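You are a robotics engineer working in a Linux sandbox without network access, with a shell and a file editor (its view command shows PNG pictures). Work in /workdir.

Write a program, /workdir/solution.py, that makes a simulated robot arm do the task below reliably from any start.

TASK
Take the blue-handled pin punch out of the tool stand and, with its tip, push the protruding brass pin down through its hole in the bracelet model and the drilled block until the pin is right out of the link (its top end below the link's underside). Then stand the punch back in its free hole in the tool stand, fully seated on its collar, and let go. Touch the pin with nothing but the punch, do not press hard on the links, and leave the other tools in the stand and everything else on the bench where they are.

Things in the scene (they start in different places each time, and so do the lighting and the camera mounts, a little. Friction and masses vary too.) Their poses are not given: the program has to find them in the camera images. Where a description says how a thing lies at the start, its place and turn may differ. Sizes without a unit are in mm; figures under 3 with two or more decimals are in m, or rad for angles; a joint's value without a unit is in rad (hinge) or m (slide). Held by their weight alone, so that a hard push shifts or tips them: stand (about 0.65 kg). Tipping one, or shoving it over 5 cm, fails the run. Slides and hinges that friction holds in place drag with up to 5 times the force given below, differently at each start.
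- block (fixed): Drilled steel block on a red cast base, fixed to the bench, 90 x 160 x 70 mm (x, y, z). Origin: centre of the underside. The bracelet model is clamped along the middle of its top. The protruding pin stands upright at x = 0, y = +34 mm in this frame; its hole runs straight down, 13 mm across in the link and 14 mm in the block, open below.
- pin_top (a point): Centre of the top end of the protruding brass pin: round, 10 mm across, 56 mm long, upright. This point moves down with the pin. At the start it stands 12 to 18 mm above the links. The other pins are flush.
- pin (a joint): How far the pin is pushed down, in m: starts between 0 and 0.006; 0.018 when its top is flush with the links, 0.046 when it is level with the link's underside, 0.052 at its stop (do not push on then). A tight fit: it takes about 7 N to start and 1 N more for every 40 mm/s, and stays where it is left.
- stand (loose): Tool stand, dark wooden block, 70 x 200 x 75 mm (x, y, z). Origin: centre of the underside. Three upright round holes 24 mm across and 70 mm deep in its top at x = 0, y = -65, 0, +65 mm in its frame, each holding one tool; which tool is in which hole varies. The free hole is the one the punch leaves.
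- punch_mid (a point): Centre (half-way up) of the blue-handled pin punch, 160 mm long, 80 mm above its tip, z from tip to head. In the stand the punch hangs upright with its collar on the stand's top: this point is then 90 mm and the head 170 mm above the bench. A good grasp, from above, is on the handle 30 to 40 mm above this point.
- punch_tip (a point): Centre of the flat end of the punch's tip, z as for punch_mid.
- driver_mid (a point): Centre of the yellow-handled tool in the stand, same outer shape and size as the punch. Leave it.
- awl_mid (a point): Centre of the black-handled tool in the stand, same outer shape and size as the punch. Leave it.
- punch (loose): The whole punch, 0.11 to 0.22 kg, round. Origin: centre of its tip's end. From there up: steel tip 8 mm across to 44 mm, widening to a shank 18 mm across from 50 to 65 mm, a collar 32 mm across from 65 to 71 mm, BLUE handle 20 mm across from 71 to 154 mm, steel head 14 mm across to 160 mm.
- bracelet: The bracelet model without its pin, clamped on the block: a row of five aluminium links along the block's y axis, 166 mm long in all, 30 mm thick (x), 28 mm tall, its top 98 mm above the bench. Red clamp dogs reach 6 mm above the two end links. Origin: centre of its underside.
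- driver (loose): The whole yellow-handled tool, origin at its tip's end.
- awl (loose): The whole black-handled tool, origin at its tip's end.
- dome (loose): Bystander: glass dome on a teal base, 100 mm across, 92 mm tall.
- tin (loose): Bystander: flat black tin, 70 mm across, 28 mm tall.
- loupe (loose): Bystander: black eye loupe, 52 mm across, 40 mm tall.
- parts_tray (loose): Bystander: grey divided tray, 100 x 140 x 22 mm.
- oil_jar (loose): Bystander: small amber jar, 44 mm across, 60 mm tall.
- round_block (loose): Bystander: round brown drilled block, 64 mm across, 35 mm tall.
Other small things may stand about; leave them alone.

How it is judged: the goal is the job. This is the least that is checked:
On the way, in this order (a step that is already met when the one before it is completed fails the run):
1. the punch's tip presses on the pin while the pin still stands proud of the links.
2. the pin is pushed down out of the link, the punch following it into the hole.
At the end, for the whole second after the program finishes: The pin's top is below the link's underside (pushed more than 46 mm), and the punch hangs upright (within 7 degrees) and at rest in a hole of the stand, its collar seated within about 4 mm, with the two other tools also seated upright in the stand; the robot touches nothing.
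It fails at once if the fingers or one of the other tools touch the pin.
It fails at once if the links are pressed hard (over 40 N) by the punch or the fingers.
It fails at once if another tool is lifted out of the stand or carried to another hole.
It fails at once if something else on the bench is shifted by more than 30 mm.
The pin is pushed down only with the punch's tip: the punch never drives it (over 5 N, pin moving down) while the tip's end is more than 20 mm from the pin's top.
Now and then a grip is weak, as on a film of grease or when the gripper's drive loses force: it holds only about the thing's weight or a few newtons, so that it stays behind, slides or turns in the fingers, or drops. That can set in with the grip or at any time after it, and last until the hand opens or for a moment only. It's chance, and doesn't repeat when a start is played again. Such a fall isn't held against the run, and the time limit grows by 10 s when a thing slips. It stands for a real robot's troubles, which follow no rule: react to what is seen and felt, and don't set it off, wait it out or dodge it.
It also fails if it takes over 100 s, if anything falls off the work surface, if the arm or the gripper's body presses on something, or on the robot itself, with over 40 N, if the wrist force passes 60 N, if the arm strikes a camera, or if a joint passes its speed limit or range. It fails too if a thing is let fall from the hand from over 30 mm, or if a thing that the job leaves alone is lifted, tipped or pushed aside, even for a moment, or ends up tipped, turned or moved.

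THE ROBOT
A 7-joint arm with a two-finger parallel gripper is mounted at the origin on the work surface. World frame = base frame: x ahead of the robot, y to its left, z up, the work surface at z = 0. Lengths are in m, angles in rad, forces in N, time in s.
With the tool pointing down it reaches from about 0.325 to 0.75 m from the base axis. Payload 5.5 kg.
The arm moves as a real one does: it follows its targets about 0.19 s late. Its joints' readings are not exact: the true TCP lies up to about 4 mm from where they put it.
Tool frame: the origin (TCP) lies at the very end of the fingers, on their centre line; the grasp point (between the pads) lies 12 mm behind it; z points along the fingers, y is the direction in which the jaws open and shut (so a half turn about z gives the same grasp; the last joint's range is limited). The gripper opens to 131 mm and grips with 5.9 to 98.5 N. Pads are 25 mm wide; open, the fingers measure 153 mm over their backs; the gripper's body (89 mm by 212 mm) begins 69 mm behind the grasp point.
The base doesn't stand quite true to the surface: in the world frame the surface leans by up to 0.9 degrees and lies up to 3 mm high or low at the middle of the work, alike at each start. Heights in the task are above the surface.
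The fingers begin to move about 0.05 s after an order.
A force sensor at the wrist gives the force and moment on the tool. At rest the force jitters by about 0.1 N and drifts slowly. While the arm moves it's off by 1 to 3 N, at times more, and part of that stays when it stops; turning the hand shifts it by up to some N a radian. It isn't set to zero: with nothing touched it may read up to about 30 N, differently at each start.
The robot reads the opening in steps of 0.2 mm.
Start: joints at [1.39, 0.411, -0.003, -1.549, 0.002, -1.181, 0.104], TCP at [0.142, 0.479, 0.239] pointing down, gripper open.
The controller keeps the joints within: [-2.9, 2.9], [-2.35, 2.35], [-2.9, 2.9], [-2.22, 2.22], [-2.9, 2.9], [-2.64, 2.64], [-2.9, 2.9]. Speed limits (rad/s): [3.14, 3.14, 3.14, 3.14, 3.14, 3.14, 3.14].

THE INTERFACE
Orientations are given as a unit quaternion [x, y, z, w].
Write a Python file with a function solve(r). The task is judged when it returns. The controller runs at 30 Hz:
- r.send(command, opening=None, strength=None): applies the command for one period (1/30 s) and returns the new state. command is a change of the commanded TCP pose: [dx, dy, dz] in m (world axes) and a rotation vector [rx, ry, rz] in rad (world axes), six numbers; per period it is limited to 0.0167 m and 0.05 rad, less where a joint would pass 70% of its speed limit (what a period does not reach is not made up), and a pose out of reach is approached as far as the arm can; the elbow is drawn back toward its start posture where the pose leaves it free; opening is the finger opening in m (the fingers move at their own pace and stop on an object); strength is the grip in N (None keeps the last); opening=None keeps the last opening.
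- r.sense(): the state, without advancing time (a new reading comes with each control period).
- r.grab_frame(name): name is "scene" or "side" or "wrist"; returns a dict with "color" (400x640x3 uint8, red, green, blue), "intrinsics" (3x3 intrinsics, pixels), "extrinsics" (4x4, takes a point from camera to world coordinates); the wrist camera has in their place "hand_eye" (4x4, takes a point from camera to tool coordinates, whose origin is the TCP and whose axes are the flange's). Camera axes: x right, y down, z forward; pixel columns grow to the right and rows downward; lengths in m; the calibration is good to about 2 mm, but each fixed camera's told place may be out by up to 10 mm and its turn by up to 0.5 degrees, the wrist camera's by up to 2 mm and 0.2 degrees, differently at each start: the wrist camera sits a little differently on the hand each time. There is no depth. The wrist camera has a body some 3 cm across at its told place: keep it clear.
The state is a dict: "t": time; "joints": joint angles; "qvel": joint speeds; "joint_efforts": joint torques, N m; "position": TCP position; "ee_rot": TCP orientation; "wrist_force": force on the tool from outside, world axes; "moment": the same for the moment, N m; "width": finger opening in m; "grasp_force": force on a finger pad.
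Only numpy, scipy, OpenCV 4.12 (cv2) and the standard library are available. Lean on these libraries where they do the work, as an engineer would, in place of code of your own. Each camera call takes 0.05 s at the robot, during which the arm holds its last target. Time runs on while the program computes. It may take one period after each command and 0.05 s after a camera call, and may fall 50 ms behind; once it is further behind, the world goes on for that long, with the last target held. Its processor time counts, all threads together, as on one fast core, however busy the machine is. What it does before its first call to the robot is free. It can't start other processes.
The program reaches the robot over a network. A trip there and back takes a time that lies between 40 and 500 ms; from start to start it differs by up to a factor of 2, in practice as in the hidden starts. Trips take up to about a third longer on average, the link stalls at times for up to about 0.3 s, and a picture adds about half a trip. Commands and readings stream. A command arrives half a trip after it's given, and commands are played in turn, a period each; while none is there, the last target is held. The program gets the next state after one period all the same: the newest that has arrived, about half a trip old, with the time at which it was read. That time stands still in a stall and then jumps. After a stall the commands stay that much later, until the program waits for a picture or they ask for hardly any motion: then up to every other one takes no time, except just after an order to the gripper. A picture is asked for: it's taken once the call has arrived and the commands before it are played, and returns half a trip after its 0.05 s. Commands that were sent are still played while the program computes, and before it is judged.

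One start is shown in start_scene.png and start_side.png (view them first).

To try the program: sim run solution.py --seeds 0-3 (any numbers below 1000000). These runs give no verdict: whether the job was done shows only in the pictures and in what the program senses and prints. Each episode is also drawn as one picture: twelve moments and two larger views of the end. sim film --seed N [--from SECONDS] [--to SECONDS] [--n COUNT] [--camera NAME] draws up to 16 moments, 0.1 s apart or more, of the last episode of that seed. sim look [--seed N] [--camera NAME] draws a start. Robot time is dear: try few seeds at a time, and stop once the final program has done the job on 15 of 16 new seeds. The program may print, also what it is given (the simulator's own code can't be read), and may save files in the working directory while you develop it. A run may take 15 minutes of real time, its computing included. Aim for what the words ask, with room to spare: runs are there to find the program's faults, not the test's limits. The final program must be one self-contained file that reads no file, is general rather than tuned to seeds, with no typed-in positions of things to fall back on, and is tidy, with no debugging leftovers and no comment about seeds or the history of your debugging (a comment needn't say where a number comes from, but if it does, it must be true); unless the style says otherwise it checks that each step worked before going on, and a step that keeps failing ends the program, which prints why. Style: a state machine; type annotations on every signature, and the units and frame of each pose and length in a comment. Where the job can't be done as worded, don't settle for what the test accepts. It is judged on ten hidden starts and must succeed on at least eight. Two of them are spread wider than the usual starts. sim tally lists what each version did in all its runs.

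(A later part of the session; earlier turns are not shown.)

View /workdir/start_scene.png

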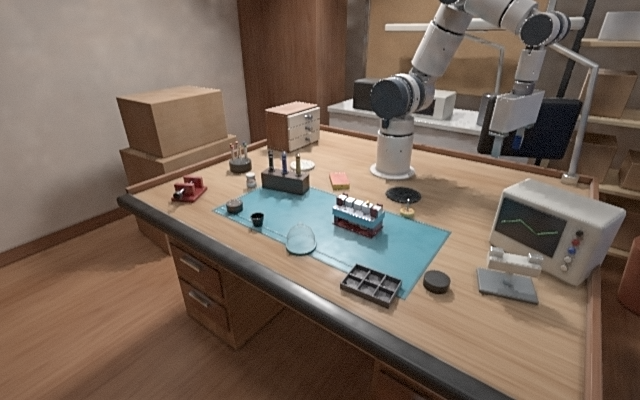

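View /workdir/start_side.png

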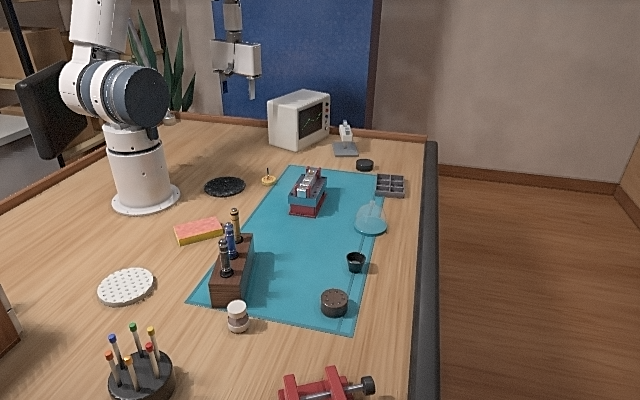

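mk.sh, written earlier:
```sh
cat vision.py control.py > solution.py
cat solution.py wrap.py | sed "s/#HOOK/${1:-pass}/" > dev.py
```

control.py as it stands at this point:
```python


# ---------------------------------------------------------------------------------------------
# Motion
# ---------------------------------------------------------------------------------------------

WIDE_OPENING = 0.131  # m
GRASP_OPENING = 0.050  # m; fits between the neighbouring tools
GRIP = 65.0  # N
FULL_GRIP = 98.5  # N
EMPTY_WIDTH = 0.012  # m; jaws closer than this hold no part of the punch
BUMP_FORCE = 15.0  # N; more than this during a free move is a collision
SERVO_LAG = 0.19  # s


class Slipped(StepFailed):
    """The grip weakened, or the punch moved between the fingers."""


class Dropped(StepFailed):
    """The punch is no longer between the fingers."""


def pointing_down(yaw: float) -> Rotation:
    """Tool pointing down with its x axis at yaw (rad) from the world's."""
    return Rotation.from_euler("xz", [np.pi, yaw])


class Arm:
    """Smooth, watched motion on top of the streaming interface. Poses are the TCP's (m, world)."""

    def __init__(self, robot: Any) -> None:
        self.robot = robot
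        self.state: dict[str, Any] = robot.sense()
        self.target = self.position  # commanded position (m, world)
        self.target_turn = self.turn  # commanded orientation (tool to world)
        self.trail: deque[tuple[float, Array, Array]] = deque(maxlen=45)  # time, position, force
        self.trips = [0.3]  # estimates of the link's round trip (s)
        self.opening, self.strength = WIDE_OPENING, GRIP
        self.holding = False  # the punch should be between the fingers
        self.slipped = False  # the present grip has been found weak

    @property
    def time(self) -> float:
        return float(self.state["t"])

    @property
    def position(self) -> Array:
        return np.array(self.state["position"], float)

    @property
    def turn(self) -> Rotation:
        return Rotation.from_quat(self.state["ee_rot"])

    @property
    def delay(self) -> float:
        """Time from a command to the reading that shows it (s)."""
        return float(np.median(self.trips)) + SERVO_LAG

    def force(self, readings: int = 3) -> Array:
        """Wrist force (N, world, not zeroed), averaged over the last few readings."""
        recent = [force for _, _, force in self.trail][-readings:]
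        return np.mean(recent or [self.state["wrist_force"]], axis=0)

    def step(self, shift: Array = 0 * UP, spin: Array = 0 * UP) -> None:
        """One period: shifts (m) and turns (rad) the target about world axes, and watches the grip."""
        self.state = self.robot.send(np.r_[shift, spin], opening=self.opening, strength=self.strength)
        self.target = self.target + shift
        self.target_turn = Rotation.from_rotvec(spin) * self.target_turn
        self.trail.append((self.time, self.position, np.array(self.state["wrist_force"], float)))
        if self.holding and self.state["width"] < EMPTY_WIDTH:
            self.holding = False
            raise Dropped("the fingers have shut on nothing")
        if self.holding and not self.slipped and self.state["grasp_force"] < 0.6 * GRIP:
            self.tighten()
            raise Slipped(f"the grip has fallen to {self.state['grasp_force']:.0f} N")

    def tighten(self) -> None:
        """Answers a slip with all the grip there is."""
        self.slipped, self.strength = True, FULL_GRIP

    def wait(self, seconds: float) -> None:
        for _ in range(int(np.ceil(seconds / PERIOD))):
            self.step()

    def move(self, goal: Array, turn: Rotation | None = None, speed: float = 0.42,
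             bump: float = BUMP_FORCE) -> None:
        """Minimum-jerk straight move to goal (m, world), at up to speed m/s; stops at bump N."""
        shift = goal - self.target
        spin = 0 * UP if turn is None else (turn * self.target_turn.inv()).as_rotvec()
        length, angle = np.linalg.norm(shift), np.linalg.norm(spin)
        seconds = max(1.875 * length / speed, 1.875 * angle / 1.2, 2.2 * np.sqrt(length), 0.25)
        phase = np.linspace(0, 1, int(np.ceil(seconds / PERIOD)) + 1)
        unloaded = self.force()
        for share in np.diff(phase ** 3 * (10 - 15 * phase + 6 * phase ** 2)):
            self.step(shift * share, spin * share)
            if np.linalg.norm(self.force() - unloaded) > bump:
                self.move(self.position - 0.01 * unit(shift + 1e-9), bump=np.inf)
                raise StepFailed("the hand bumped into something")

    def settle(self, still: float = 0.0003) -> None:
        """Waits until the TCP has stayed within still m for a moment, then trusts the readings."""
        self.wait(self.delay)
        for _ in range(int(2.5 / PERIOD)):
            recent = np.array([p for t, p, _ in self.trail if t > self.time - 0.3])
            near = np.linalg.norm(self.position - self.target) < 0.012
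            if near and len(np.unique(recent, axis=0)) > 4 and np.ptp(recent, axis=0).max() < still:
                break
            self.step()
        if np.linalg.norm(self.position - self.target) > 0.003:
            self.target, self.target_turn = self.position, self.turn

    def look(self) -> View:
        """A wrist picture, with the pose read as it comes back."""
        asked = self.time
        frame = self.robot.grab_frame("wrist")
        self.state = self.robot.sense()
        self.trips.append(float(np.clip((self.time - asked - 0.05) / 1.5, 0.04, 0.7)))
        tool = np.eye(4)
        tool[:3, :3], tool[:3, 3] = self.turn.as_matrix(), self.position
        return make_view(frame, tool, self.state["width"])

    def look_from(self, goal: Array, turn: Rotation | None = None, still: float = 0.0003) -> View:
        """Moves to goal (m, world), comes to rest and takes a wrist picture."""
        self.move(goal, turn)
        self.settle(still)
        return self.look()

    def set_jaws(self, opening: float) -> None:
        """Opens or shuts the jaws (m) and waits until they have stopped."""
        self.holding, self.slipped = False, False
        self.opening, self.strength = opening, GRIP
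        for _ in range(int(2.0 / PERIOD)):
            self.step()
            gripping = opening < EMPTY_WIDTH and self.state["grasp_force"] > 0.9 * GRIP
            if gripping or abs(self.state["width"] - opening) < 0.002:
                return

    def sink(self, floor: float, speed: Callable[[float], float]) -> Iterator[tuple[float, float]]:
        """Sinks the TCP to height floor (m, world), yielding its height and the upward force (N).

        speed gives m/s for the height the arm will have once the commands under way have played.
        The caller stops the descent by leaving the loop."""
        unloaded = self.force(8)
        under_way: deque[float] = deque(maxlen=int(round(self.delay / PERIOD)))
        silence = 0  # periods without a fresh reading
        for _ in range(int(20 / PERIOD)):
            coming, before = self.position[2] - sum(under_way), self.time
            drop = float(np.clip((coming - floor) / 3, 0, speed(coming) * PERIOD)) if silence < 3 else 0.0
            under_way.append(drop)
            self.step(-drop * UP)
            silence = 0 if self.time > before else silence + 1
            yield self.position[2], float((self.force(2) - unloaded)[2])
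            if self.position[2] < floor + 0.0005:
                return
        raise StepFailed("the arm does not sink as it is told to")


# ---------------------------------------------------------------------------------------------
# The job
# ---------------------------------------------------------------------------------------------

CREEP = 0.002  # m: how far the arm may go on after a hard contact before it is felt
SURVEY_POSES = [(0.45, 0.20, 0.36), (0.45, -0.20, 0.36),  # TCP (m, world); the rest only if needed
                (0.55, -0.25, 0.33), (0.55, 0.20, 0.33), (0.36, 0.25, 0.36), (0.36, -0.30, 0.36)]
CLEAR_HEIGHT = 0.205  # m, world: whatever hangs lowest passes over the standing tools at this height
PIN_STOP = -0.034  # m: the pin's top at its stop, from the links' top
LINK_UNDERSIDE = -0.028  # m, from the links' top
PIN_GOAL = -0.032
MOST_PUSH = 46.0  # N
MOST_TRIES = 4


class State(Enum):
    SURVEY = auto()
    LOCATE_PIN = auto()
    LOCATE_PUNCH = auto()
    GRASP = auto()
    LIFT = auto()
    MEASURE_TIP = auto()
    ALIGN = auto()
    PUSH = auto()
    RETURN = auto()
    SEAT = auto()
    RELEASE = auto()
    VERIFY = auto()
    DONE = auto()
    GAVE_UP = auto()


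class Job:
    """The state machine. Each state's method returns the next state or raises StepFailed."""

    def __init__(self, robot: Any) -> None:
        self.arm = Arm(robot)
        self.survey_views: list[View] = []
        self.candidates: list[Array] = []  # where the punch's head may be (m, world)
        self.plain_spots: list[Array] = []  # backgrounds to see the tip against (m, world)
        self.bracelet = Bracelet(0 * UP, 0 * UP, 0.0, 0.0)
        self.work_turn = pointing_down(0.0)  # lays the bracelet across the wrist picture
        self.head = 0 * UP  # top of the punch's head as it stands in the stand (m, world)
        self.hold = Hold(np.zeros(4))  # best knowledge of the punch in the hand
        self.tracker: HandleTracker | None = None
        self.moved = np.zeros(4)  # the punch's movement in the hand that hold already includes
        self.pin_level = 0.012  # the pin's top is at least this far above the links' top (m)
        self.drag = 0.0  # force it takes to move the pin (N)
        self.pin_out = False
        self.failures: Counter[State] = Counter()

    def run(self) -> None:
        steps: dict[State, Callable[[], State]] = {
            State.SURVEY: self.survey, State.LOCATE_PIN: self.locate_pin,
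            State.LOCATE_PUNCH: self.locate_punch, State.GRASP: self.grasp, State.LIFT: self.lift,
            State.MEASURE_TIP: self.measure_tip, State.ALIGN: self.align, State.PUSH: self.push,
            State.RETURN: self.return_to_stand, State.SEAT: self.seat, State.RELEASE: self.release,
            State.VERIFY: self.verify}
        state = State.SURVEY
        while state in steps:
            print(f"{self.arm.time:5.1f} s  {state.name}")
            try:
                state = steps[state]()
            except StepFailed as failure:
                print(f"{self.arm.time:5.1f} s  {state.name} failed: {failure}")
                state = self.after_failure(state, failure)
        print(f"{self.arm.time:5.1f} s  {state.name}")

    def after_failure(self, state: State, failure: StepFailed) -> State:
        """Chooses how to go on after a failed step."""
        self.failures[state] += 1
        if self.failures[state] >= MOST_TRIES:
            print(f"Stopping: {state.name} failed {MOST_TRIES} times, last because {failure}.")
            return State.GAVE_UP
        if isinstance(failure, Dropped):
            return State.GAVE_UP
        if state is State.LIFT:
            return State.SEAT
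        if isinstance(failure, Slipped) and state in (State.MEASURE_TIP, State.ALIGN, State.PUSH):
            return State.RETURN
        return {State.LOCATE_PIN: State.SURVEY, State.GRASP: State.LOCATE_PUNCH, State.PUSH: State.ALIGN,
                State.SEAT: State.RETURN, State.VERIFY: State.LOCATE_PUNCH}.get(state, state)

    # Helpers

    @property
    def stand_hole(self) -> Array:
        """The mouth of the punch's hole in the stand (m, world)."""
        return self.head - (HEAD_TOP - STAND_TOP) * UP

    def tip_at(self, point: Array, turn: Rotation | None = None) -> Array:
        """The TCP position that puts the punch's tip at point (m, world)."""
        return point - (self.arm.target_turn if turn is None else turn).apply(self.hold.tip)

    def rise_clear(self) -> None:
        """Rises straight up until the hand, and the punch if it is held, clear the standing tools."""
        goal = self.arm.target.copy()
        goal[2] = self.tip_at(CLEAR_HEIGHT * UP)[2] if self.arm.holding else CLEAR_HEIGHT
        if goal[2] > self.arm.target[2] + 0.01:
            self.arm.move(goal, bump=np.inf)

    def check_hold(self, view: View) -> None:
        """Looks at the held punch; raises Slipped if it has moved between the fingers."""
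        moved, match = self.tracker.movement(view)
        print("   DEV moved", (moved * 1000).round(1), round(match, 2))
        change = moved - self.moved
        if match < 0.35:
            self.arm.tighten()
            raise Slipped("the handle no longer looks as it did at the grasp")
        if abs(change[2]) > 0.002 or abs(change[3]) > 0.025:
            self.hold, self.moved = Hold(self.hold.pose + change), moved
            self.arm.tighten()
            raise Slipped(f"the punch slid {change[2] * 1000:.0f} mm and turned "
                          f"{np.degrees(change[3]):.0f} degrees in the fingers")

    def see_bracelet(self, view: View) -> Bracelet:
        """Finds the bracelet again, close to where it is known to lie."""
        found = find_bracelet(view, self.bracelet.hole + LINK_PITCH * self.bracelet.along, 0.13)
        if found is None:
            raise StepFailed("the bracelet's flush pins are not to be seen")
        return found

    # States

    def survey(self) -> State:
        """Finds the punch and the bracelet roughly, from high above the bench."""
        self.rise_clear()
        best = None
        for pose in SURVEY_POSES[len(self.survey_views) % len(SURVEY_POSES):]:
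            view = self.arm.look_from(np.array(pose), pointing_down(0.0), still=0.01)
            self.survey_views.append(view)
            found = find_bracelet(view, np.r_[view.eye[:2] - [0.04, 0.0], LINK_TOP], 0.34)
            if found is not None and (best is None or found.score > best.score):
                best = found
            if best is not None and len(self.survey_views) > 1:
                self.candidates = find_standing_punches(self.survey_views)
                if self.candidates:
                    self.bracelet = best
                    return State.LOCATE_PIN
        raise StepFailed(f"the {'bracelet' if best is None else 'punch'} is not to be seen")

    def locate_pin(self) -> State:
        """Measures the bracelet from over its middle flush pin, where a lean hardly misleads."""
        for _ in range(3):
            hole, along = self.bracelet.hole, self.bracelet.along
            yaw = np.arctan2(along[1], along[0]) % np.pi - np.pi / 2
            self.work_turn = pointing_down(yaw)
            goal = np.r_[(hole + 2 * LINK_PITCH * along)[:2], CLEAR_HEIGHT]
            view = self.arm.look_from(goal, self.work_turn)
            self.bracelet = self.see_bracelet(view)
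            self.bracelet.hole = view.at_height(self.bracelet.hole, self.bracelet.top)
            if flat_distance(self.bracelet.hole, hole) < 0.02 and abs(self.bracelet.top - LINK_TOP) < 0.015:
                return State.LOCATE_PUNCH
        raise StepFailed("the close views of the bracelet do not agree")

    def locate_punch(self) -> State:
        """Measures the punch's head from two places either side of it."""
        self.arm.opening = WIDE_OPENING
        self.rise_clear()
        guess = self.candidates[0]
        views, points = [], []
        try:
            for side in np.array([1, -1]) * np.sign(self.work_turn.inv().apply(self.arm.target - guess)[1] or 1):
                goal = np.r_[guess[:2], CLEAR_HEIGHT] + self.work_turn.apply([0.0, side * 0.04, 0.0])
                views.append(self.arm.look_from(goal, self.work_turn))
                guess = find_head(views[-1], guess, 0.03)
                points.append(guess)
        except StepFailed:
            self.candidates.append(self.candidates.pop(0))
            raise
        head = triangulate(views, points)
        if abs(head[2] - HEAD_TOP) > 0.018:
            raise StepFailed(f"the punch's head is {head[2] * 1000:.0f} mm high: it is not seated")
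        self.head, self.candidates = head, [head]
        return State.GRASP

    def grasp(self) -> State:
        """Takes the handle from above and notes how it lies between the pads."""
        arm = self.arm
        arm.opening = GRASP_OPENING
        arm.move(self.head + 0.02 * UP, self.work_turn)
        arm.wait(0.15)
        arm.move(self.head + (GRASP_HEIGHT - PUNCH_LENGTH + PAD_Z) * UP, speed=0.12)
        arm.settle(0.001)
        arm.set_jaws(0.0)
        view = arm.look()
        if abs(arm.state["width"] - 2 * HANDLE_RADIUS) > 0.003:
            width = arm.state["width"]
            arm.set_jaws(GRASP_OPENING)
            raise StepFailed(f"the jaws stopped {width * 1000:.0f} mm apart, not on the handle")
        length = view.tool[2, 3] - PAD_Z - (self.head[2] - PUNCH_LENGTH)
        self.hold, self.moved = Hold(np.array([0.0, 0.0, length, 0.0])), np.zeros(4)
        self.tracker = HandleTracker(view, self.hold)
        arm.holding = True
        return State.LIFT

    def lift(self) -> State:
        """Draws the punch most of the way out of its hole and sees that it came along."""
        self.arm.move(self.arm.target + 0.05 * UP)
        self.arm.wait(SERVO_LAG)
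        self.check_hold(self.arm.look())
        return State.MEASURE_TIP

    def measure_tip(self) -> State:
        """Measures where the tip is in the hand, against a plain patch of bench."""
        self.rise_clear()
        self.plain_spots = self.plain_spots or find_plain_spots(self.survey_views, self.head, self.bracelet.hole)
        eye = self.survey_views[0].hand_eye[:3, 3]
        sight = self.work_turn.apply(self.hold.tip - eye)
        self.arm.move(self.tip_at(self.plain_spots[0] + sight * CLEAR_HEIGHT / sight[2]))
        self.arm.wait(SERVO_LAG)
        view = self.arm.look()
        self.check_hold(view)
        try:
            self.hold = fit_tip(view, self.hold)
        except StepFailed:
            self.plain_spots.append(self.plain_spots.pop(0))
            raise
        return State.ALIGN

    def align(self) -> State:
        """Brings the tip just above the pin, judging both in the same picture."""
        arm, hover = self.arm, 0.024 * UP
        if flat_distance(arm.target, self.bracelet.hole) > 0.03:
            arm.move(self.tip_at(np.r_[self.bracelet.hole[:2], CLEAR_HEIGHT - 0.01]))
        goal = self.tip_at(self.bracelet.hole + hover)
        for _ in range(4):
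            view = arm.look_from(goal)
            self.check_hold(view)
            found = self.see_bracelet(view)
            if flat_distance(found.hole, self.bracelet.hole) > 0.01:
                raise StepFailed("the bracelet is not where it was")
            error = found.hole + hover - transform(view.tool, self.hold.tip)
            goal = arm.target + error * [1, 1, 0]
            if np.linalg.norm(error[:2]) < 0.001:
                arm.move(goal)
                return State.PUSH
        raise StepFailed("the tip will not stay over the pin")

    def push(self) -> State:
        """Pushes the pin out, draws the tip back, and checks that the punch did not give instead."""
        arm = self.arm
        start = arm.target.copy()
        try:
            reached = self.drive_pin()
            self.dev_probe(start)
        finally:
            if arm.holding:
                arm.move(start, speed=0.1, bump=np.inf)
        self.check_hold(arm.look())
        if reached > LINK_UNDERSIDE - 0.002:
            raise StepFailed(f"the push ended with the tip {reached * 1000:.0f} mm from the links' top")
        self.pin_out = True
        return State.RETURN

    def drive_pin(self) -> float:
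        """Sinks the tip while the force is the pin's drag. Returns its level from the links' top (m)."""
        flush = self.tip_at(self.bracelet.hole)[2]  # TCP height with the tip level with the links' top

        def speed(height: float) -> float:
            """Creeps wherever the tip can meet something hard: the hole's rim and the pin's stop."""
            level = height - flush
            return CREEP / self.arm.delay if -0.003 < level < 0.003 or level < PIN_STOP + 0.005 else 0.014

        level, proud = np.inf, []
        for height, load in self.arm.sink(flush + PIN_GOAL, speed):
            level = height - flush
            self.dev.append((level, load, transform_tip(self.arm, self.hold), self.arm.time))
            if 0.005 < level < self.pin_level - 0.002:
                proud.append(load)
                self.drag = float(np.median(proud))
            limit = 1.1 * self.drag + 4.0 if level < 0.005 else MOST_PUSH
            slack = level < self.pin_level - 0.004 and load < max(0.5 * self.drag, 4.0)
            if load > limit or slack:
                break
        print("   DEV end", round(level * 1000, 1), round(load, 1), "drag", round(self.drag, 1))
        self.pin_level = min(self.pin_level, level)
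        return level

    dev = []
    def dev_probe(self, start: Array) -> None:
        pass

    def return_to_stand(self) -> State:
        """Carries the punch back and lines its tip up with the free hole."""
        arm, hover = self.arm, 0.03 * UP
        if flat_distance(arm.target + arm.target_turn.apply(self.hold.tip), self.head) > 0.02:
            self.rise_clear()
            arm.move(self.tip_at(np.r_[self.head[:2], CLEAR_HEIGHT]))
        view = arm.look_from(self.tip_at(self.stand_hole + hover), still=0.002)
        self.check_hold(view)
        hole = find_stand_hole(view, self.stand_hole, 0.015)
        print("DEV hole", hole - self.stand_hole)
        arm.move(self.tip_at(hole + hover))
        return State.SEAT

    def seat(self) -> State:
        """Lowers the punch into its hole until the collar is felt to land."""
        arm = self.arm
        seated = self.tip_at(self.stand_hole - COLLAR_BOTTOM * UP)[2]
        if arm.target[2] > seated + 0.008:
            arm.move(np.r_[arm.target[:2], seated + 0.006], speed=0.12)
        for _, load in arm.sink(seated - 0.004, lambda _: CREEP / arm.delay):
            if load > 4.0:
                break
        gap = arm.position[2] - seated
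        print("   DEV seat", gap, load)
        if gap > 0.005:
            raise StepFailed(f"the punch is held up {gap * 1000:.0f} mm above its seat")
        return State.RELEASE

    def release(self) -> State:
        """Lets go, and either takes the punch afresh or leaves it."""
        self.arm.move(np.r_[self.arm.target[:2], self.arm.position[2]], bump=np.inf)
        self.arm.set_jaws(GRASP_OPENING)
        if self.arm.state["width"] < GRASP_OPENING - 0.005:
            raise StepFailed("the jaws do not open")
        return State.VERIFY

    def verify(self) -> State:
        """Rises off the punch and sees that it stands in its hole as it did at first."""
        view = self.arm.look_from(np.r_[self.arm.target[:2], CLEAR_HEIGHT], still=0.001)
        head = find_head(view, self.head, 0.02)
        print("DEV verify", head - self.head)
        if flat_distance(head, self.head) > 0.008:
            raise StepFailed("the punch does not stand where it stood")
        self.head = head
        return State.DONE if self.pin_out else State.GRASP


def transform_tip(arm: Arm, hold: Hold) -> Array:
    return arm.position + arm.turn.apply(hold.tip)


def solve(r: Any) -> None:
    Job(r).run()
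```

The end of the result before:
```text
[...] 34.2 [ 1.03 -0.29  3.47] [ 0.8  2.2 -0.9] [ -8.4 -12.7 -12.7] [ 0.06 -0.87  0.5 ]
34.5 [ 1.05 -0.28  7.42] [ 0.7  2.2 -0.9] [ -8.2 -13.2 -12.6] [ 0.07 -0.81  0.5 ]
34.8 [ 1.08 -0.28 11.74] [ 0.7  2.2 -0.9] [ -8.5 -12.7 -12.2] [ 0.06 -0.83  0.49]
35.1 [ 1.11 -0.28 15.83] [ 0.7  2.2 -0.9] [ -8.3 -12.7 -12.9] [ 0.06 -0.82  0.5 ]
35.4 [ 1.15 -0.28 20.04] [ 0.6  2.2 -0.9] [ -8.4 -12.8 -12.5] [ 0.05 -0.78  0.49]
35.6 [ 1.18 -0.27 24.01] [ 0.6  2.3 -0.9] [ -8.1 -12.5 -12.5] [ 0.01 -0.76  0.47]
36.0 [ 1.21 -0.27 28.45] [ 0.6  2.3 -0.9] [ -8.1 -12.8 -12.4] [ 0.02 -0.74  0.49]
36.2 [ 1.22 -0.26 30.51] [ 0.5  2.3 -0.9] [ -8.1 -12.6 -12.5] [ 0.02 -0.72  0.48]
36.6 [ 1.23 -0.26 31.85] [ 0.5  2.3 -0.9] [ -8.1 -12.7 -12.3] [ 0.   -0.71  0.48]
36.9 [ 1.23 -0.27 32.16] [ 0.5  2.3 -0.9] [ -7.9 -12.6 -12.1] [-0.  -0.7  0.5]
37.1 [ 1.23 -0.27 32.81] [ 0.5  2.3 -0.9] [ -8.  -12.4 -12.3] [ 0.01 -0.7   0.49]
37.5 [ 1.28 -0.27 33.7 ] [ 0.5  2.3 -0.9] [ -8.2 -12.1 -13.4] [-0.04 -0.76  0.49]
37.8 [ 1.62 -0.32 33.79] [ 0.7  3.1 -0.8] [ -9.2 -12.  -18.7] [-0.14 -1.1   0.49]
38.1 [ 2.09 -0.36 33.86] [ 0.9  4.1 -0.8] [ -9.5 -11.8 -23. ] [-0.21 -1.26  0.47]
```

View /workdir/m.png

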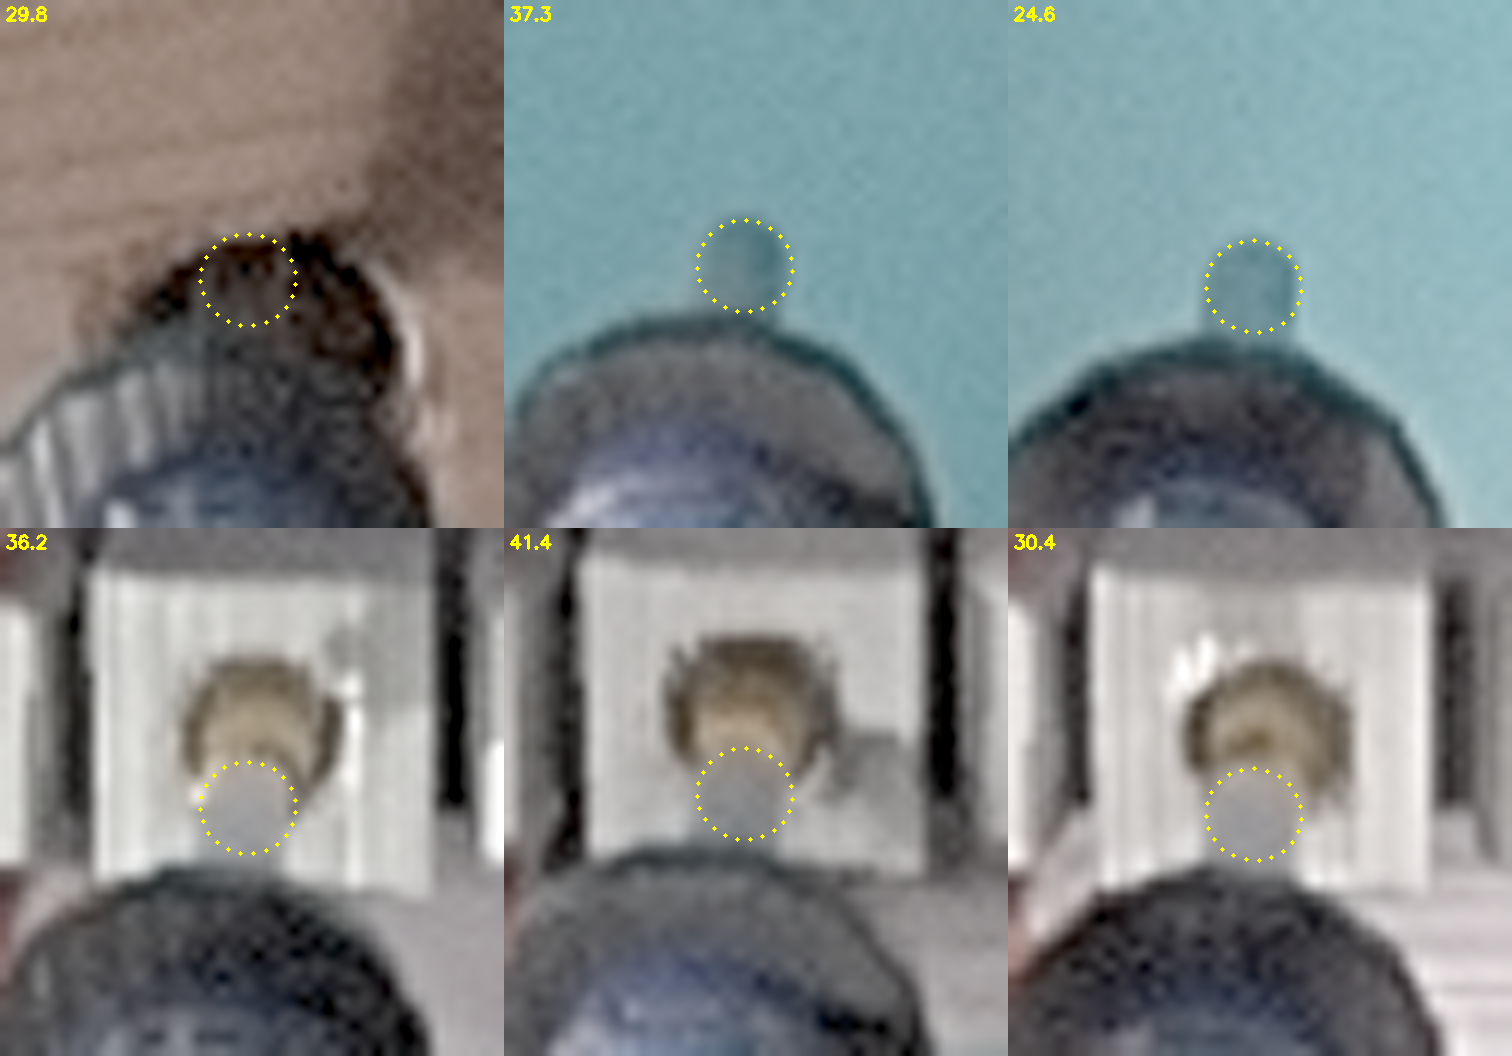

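```bash
cd /workdir; python3 - <<'E'
s=open('control.py').read()
def between(a,b,new):
    global s
    i=s.index(a); j=s.index(b,i); s=s[:i]+new+s[j:]
def rep(a,b):
    global s
    assert a in s,a; s=s.replace(a,b)
between('    def sink(','# -----','''    def sink(self, point: Array, goal: Array, speed: Callable[[float], float]) -> Iterator[tuple[float, float]]:
        """Sinks a point (m, tool) straight down to goal (m, world), steering it against the arm's give.

        Yields the point's height (m, world) and the upward force (N) each period; the caller stops
        the descent by leaving the loop. speed gives m/s for the height the point will have once
        the commands under way have played."""
        unloaded = self.force(8)
        under_way: deque[float] = deque(maxlen=int(round(self.delay / PERIOD)))
        steered, silence = 0 * UP, 0  # sideways correction so far (m); periods without a reading
        for count in range(int(20 / PERIOD)):
            place, before = self.position + self.turn.apply(point), self.time
            yield place[2], float((self.force(2) - unloaded)[2])
            if place[2] < goal[2] + 0.0005:
                return
            coming = place[2] - sum(under_way)
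            pace = speed(coming) * min(1.0, (count + 1) / 10)
            drop = np.clip((coming - goal[2]) / 3, 0, pace * PERIOD)
            steer = np.clip(steered + (goal - place) * [1, 1, 0] * 0.6 / under_way.maxlen, -0.004, 0.004) - steered
            if silence > 2:
                drop, steer = 0.0, 0 * UP
            under_way.append(drop)
            steered = steered + steer
            self.step(steer - drop * UP)
            silence = 0 if self.time > before else silence + 1
        raise StepFailed("the arm does not sink as it is told to")


''')
rep('''FULL_GRIP = 98.5  # N
''','''FULL_GRIP = 98.5  # N
GENTLE_GRIP = 16.0  # N; the punch slides rather than press hard
''')
rep('''self.state["grasp_force"] < 0.6 * GRIP:''','''self.state["grasp_force"] < 0.6 * min(self.strength, GRIP):''')
rep('MOST_TRIES = 4','MOST_TRIES = 5')
rep("        self.pin_out = False\n","        self.aim = 0 * UP  # the pin's hole as seen from just above it (m, world)\n        self.pin_out = False\n")
between('        if isinstance(failure, Dropped)','    # Helpers','''        if isinstance(failure, Dropped):
            return State.GAVE_UP
        if isinstance(failure, Slipped):
            return State.SEAT if state in (State.LIFT, State.SEAT) else State.RETURN
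        return {State.LOCATE_PIN: State.SURVEY, State.GRASP: State.LOCATE_PUNCH, State.LIFT: State.SEAT,
                State.PUSH: State.ALIGN, State.SEAT: State.RETURN,
                State.VERIFY: State.LOCATE_PUNCH}.get(state, state)

''')
between('    def check_hold','    def see_bracelet','''    def update_hold(self, view: View) -> Array:
        """Looks at the held punch. Returns the change of Hold.pose since the last look, or zeros."""
        moved, match = self.tracker.movement(view)
        print("   DEV moved", (moved * 1000).round(1), round(match, 2))
        change = moved - self.moved
        if match < 0.35:
            self.arm.tighten()
            raise Slipped("the handle no longer looks as it did at the grasp")
        if abs(change[2]) < 0.002 and abs(change[3]) < 0.025:
            return np.zeros(4)
        self.hold, self.moved = Hold(self.hold.pose + change), moved
        self.arm.tighten()
        return change

    def check_hold(self, view: View) -> None:
        """Raises Slipped if the punch has moved between the fingers."""
        change = self.update_hold(view)
        if change.any():
            raise Slipped(f"the punch slid {change[2] * 1000:.0f} mm and turned "
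                          f"{np.degrees(change[3]):.0f} degrees in the fingers")

''')
rep('''        """Draws the punch most of the way out of its hole and sees that it came along."""
        self.arm.move(self.arm.target + 0.05 * UP)''','''        """Draws the punch part of the way out of its hole and sees that it came along."""
        self.arm.move(self.arm.target + 0.028 * UP)''')
between('        goal = self.tip_at(self.bracelet.hole + hover)','    def dev_probe','''        self.aim = self.bracelet.hole
        for _ in range(3):
            view = arm.look_from(self.tip_at(self.aim + hover))
            self.check_hold(view)
            self.aim = self.see_bracelet(view).hole
            if flat_distance(self.aim, self.bracelet.hole) > 0.01:
                raise StepFailed("the bracelet is not where it was")
            error = (self.aim - transform(view.tool, self.hold.tip)) * [1, 1, 0]
            if np.linalg.norm(error) < 0.003:
                arm.move(arm.target + error)
                arm.wait(arm.delay)
                return State.PUSH
        raise StepFailed("the tip will not stay over the pin")

    def push(self) -> State:
        """Pushes the pin out, draws the tip back, and checks that the punch did not give instead."""
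        arm = self.arm
        start = arm.target.copy()
        try:
            self.drive_pin()
            self.dev_probe(start)
        finally:
            arm.move(start, speed=0.1, bump=np.inf)
        self.pin_level -= min(self.update_hold(arm.look())[2], 0.0)
        self.pin_out = self.pin_level < LINK_UNDERSIDE - 0.002
        if self.pin_out:
            return State.RETURN
        failure = Slipped if arm.slipped else StepFailed
        raise failure(f"the push ended with the pin's top about {self.pin_level * 1000:.0f} mm from the links'")

    def drive_pin(self) -> None:
        """Sinks the tip for as long as the force on it is the pin's drag, and notes how far it got."""
        top = self.aim[2]

        def speed(height: float) -> float:
            """Creeps wherever the tip can meet something hard: the hole's rim and the pin's stop."""
            level = height - top
            return CREEP / self.arm.delay if abs(level) < 0.003 or level < PIN_STOP + 0.005 else 0.014

        proud: list[float] = []  # forces met while only the pin can be touched (N)
        for height, load in self.arm.sink(self.hold.tip, self.aim + PIN_GOAL * UP, speed):
            level = height - top
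            self.dev.append((level, load, transform_tip(self.arm, self.hold), self.arm.time))
            driving = load > max(0.7 * self.drag, LEAST_DRAG)
            if driving and 0.005 < level < 0.011:
                proud.append(load)
                self.drag = float(np.median(proud))
            if driving:
                self.pin_level = min(self.pin_level, level)
            if load > (1.1 * self.drag + 4.0 if level < 0.005 else MOST_PUSH) or level < self.pin_level - 0.003:
                break
        rim = min(self.dev, key=lambda d: abs(d[0]))[2]
        print("   DEV end", round(level * 1000, 1), round(load, 1), "drag", round(self.drag, 1), "rim", ((rim - self.aim) * 1000).round(1), "max", max(flat_distance(d[2], self.aim) for d in self.dev if d[0] < 0.003 or d is self.dev[-1]).round(4))

    dev = []
''')
rep('MOST_PUSH =','LEAST_DRAG = 5.5  # N\nMOST_PUSH =')
between('        arm, hover = self.arm, 0.03 * UP','    def release','''        arm, hover = self.arm, 0.03 * UP
        if flat_distance(arm.target + arm.target_turn.apply(self.hold.tip), self.head) > 0.02:
            self.rise_clear()
            arm.move(self.tip_at(np.r_[self.head[:2], CLEAR_HEIGHT]))
        view = arm.look_from(self.tip_at(self.stand_hole + hover), still=0.002)
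        self.update_hold(view)
        hole = find_stand_hole(view, self.stand_hole, 0.015)
        print("   DEV hole", hole - self.stand_hole)
        self.head = self.head + hole - self.stand_hole
        upright = self.work_turn * Rotation.from_euler("y", -self.hold.lean * (abs(self.hold.lean) > 0.05))
        arm.move(self.tip_at(hole + hover / 2, upright), upright)
        return State.SEAT

    def seat(self) -> State:
        """Lowers the punch into its hole until the collar is felt to land."""
        arm = self.arm
        seated = self.stand_hole - COLLAR_BOTTOM * UP  # the tip's place
        for gap in (0.028, 0.006):
            height = self.tip_at(seated + gap * UP)[2]
            if arm.target[2] > height + 0.003:
                arm.move(np.r_[arm.target[:2], height], speed=0.15)
            arm.strength = GENTLE_GRIP
        arm.wait(arm.delay)
        tip = arm.position + arm.turn.apply(self.hold.tip)
        for height, load in arm.sink(self.hold.tip, np.r_[tip[:2], seated[2] - 0.003], lambda _: 0.008):
            if load > 3.0:
                break
        print("   DEV seat", height - seated[2], load)
        if height - seated[2] > 0.012:
            raise StepFailed(f"the punch is held up {(height - seated[2]) * 1000:.0f} mm above its seat")
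        return State.RELEASE

''')
open('control.py','w').write(s)
E
sh mk.sh; sim run dev.py --seeds 7-14 | grep -v "DEV moved \[ *0\. *0\. *-\?0\.[0-9]"
```

```text
seed 7: ran (46.77 s, 0.24 s of it while the program computed)
  peaks (forces smoothed over 0.04 s; joint_speed as a share of its limit): {'wrist_N': 22.64, 'joint_speed': 0.29}
  printed:
      0.0 s  SURVEY
      5.9 s  LOCATE_PIN
      9.4 s  LOCATE_PUNCH
     16.0 s  GRASP
     19.5 s  LIFT
     20.6 s  MEASURE_TIP
       DEV tip [-0.4494  0.125  98.9611] 0.89
     23.2 s  ALIGN
     27.4 s  PUSH
       DEV end -31.6 9.1 drag 9.3 rim [0.7 0.  0. ] max 0.0008
     34.9 s  RETURN
       DEV hole [ 0.0025 -0.002   0.    ]
     39.5 s  SEAT
       DEV seat -1.558621055154641e-05 4.917610637845976
     42.5 s  RELEASE
     43.3 s  VERIFY
    DEV verify [-0.001   0.0005  0.    ]
     45.3 s  DONE
    DEV head [0.5432 0.2957 0.1719] hole [ 0.5675 -0.0684  0.1031] along [ 0.2058 -0.9786  0.    ] trip 0.28893333333333365
    d/run_1799223426008.pkl
seed 8: ran (47.56 s, 0.18 s of it while the program computed)
  peaks (forces smoothed over 0.04 s; joint_speed as a share of its limit): {'wrist_N': 31.38, 'joint_speed': 0.3}
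  printed:
      0.0 s  SURVEY
      6.2 s  LOCATE_PIN
     10.6 s  LOCATE_PUNCH
     16.5 s  GRASP
     20.2 s  LIFT
       DEV moved [0. 0. 0. 0.] 0.93
     21.3 s  MEASURE_TIP
       DEV tip [  2.4909   0.095  100.1865] 0.92
     23.7 s  ALIGN
     27.8 s  PUSH
       DEV end -31.6 11.8 drag 12.0 rim [ 0.3 -0.1 -0.1] max 0.0004
     35.8 s  RETURN
       DEV moved [0.  0.  0.  5.7] 0.82
       DEV hole [-0.0005 -0.0025  0.    ]
     40.2 s  SEAT
       DEV seat -0.0002252834528772285 5.908121457368109
     43.4 s  RELEASE
     44.2 s  VERIFY
    DEV verify [-0.0022  0.0003  0.    ]
     46.1 s  DONE
    DEV head [ 0.4845 -0.1412  0.1756] hole [0.5554 0.1702 0.0999] along [-0.0658 -0.9978  0.    ] trip 0.30560000000000115
    d/run_1799223424856.pkl
seed 9: ran (46.28 s, 0.33 s of it while the program computed)
  peaks (forces smoothed over 0.04 s; joint_speed as a share of its limit): {'wrist_N': 11.2, 'joint_speed': 0.29}
  printed:
      0.0 s  SURVEY
      5.6 s  LOCATE_PIN
      8.8 s  LOCATE_PUNCH
     15.2 s  GRASP
     18.5 s  LIFT
     19.5 s  MEASURE_TIP
       DEV tip [ 0.8372  1.375  99.6245] 0.84
     22.6 s  ALIGN
     27.3 s  PUSH
       DEV end -31.5 11.8 drag 12.0 rim [ 0.2 -0.3 -0. ] max 0.0007
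     34.6 s  RETURN
       DEV hole [0.0035 0.001  0.    ]
     39.6 s  SEAT
       DEV seat 0.0019299020200185396 3.12439537816081
     42.3 s  RELEASE
     43.1 s  VERIFY
    DEV verify [-0.003  -0.0012  0.    ]
     44.8 s  DONE
    DEV head [0.4765 0.2648 0.1705] hole [ 0.4828 -0.1659  0.1033] along [ 0.2606 -0.9654  0.    ] trip 0.2278000000000001
    d/run_1799223433553.pkl
seed 10: ran (49.88 s, 0.23 s of it while the program computed)
  peaks (forces smoothed over 0.04 s; joint_speed as a share of its limit): {'wrist_N': 28.19, 'joint_speed': 0.28}
  printed:
      0.0 s  SURVEY
      6.3 s  LOCATE_PIN
      9.8 s  LOCATE_PUNCH
     16.2 s  GRASP
     20.1 s  LIFT
       DEV moved [ 0.   0.   0.  -3.6] 0.86
     21.3 s  MEASURE_TIP
       DEV tip [ 0.8663 -0.565  99.0581] 0.98
     24.0 s  ALIGN
     29.2 s  PUSH
       DEV end -31.5 12.9 drag 12.1 rim [0.6 0.1 0. ] max 0.0008
     37.4 s  RETURN
       DEV hole [-0.0025  0.0005  0.    ]
     42.2 s  SEAT
       DEV seat 0.00016054477456108052 4.5281163660318615
     45.3 s  RELEASE
     46.2 s  VERIFY
    DEV verify [-0.0018  0.0015  0.    ]
     48.3 s  DONE
    DEV head [ 0.5722 -0.1762  0.1763] hole [0.5107 0.1835 0.0966] along [ 0.2149 -0.9766  0.    ] trip 0.3833333333333333
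    d/run_1799223423512.pkl
seed 11: ran (49.78 s, 0.18 s of it while the program computed)
  peaks (forces smoothed over 0.04 s; joint_speed as a share of its limit): {'wrist_N': 21.12, 'joint_speed': 0.29}
  printed:
      0.0 s  SURVEY
      5.9 s  LOCATE_PIN
     10.8 s  LOCATE_PUNCH
     17.7 s  GRASP
     21.1 s  LIFT
     22.1 s  MEASURE_TIP
       DEV tip [ 0.9109  1.405  99.7583] 0.93
     24.8 s  ALIGN
     29.7 s  PUSH
       DEV end -31.5 11.6 drag 11.9 rim [ 0.5 -0.1  0.1] max 0.0006
     37.2 s  RETURN
       DEV hole [-0.0025 -0.0015  0.    ]
     42.6 s  SEAT
       DEV seat -9.653734861357621e-05 4.10709450529185
     45.6 s  RELEASE
     46.4 s  VERIFY
    DEV verify [-0.001  -0.0003  0.    ]
     48.3 s  DONE
    DEV head [ 0.5654 -0.216   0.1755] hole [0.5962 0.3236 0.0975] along [-0.2092 -0.9779  0.    ] trip 0.23893333333333355
    d/run_1799223487806.pkl
seed 12: ran (44.54 s, 0.21 s of it while the program computed)
  peaks (forces smoothed over 0.04 s; joint_speed as a share of its limit): {'wrist_N': 23.76, 'joint_speed': 0.35}
  printed:
      0.0 s  SURVEY
      5.9 s  LOCATE_PIN
      8.9 s  LOCATE_PUNCH
     15.3 s  GRASP
     18.7 s  LIFT
     19.7 s  MEASURE_TIP
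       DEV tip [ 0.7313 -0.375  99.6404] 0.76
     22.2 s  ALIGN
       DEV moved [0. 0. 0. 0.] 0.91
     26.0 s  PUSH
       DEV end -31.6 11.8 drag 12.0 rim [ 1.3  0.9 -0.1] max 0.0018
     33.6 s  RETURN
       DEV moved [0.  0.  0.  9.3] 0.94
       DEV hole [-0.001  -0.0045  0.    ]
     37.6 s  SEAT
       DEV seat -2.248565921043888e-05 4.035551098170844
     40.5 s  RELEASE
     41.3 s  VERIFY
    DEV verify [-0.0008  0.0003  0.    ]
     43.1 s  DONE
    DEV head [0.5547 0.131  0.1739] hole [ 0.5667 -0.0973  0.1041] along [-0.2168 -0.9762  0.    ] trip 0.25553333333333333
    d/run_1799223482936.pkl
seed 13: ran (73.64 s, 0.23 s of it while the program computed)
  peaks (forces smoothed over 0.04 s; joint_speed as a share of its limit): {'wrist_N': 35.05, 'joint_speed': 0.32}
  printed:
      0.0 s  SURVEY
      5.5 s  LOCATE_PIN
      8.8 s  LOCATE_PUNCH
     14.4 s  GRASP
     17.9 s  LIFT
       DEV moved [0. 0. 0. 0.] 0.9
     18.9 s  MEASURE_TIP
       DEV tip [ 2.1169  1.91   99.4015] 0.87
     21.3 s  ALIGN
     25.9 s  PUSH
       DEV end -31.6 11.9 drag 12.0 rim [ 0.8 -0.2 -0. ] max 0.0009
       DEV moved [ 0.   0.  -7.2  9.6] 0.76
     33.3 s  PUSH failed: the push ended with the pin's top about -24 mm from the links'
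     33.3 s  RETURN
       DEV moved [ 0.   0.  -7.2 11.4] 0.73
       DEV hole [0.004  0.0005 0.    ]
     37.5 s  SEAT
       DEV seat 0.001121622484984916 3.5558117861755196
     40.4 s  RELEASE
     41.4 s  VERIFY
    DEV verify [-0.002  0.     0.   ]
     43.3 s  GRASP
     46.5 s  LIFT
       DEV moved [0. 0. 0. 0.] 0.9
     47.5 s  MEASURE_TIP
       DEV tip [ 0.4185  1.565  99.5866] 0.89
     49.9 s  ALIGN
     54.1 s  PUSH
       DEV end -31.5 11.9 drag 12.0 rim [ 0.9 -0.1 -0. ] max 0.0009
     61.7 s  RETURN
       DEV hole [ 0.0015 -0.0015  0.    ]
     66.4 s  SEAT
       DEV seat -0.0002473486849061124 5.09062291042364
     69.3 s  RELEASE
     70.1 s  VERIFY
    DEV verify [-0.0012  0.      0.    ]
     72.1 s  DONE
    DEV head [0.3887 0.2051 0.1706] hole [ 0.4845 -0.1071  0.1026] along [-0.2825 -0.9593  0.    ] trip 0.23886666666666662
    d/run_1799223531298.pkl
seed 14: ran (47.74 s, 0.21 s of it while the program computed)
  peaks (forces smoothed over 0.04 s; joint_speed as a share of its limit): {'wrist_N': 21.01, 'joint_speed': 0.29}
  printed:
      0.0 s  SURVEY
      5.8 s  LOCATE_PIN
      9.4 s  LOCATE_PUNCH
     16.4 s  GRASP
     20.1 s  LIFT
     21.1 s  MEASURE_TIP
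       DEV tip [-0.0721  0.435  98.9894] 0.68
     24.0 s  ALIGN
     28.0 s  PUSH
       DEV end -31.6 10.7 drag 10.8 rim [ 0.8 -0.9  0.1] max 0.0017
     35.8 s  RETURN
       DEV hole [ 0.002  -0.0035  0.    ]
     40.5 s  SEAT
       DEV seat -8.110101638819645e-05 3.8051758387556784
     43.5 s  RELEASE
     44.3 s  VERIFY
    DEV verify [-0.0012  0.0003  0.    ]
     46.3 s  DONE
    DEV head [0.5824 0.1499 0.1743] hole [ 0.5958 -0.2331  0.1052] along [ 0.1401 -0.9901 -0.    ] trip 0.2944666666666677
    d/run_1799223496419.pkl
seed 7 drawn, picture: /workdir/pics/film_16_7.png
seed 8 drawn, picture: /workdir/pics/film_16_8.png
seed 9 drawn, picture: /workdir/pics/film_16_9.png
seed 10 drawn, picture: /workdir/pics/film_16_10.png
seed 11 drawn, picture: /workdir/pics/film_16_11.png
seed 12 drawn, picture: /workdir/pics/film_16_12.png
seed 13 drawn, picture: /workdir/pics/film_16_13.png
seed 14 drawn, picture: /workdir/pics/film_16_14.png
8 run
```

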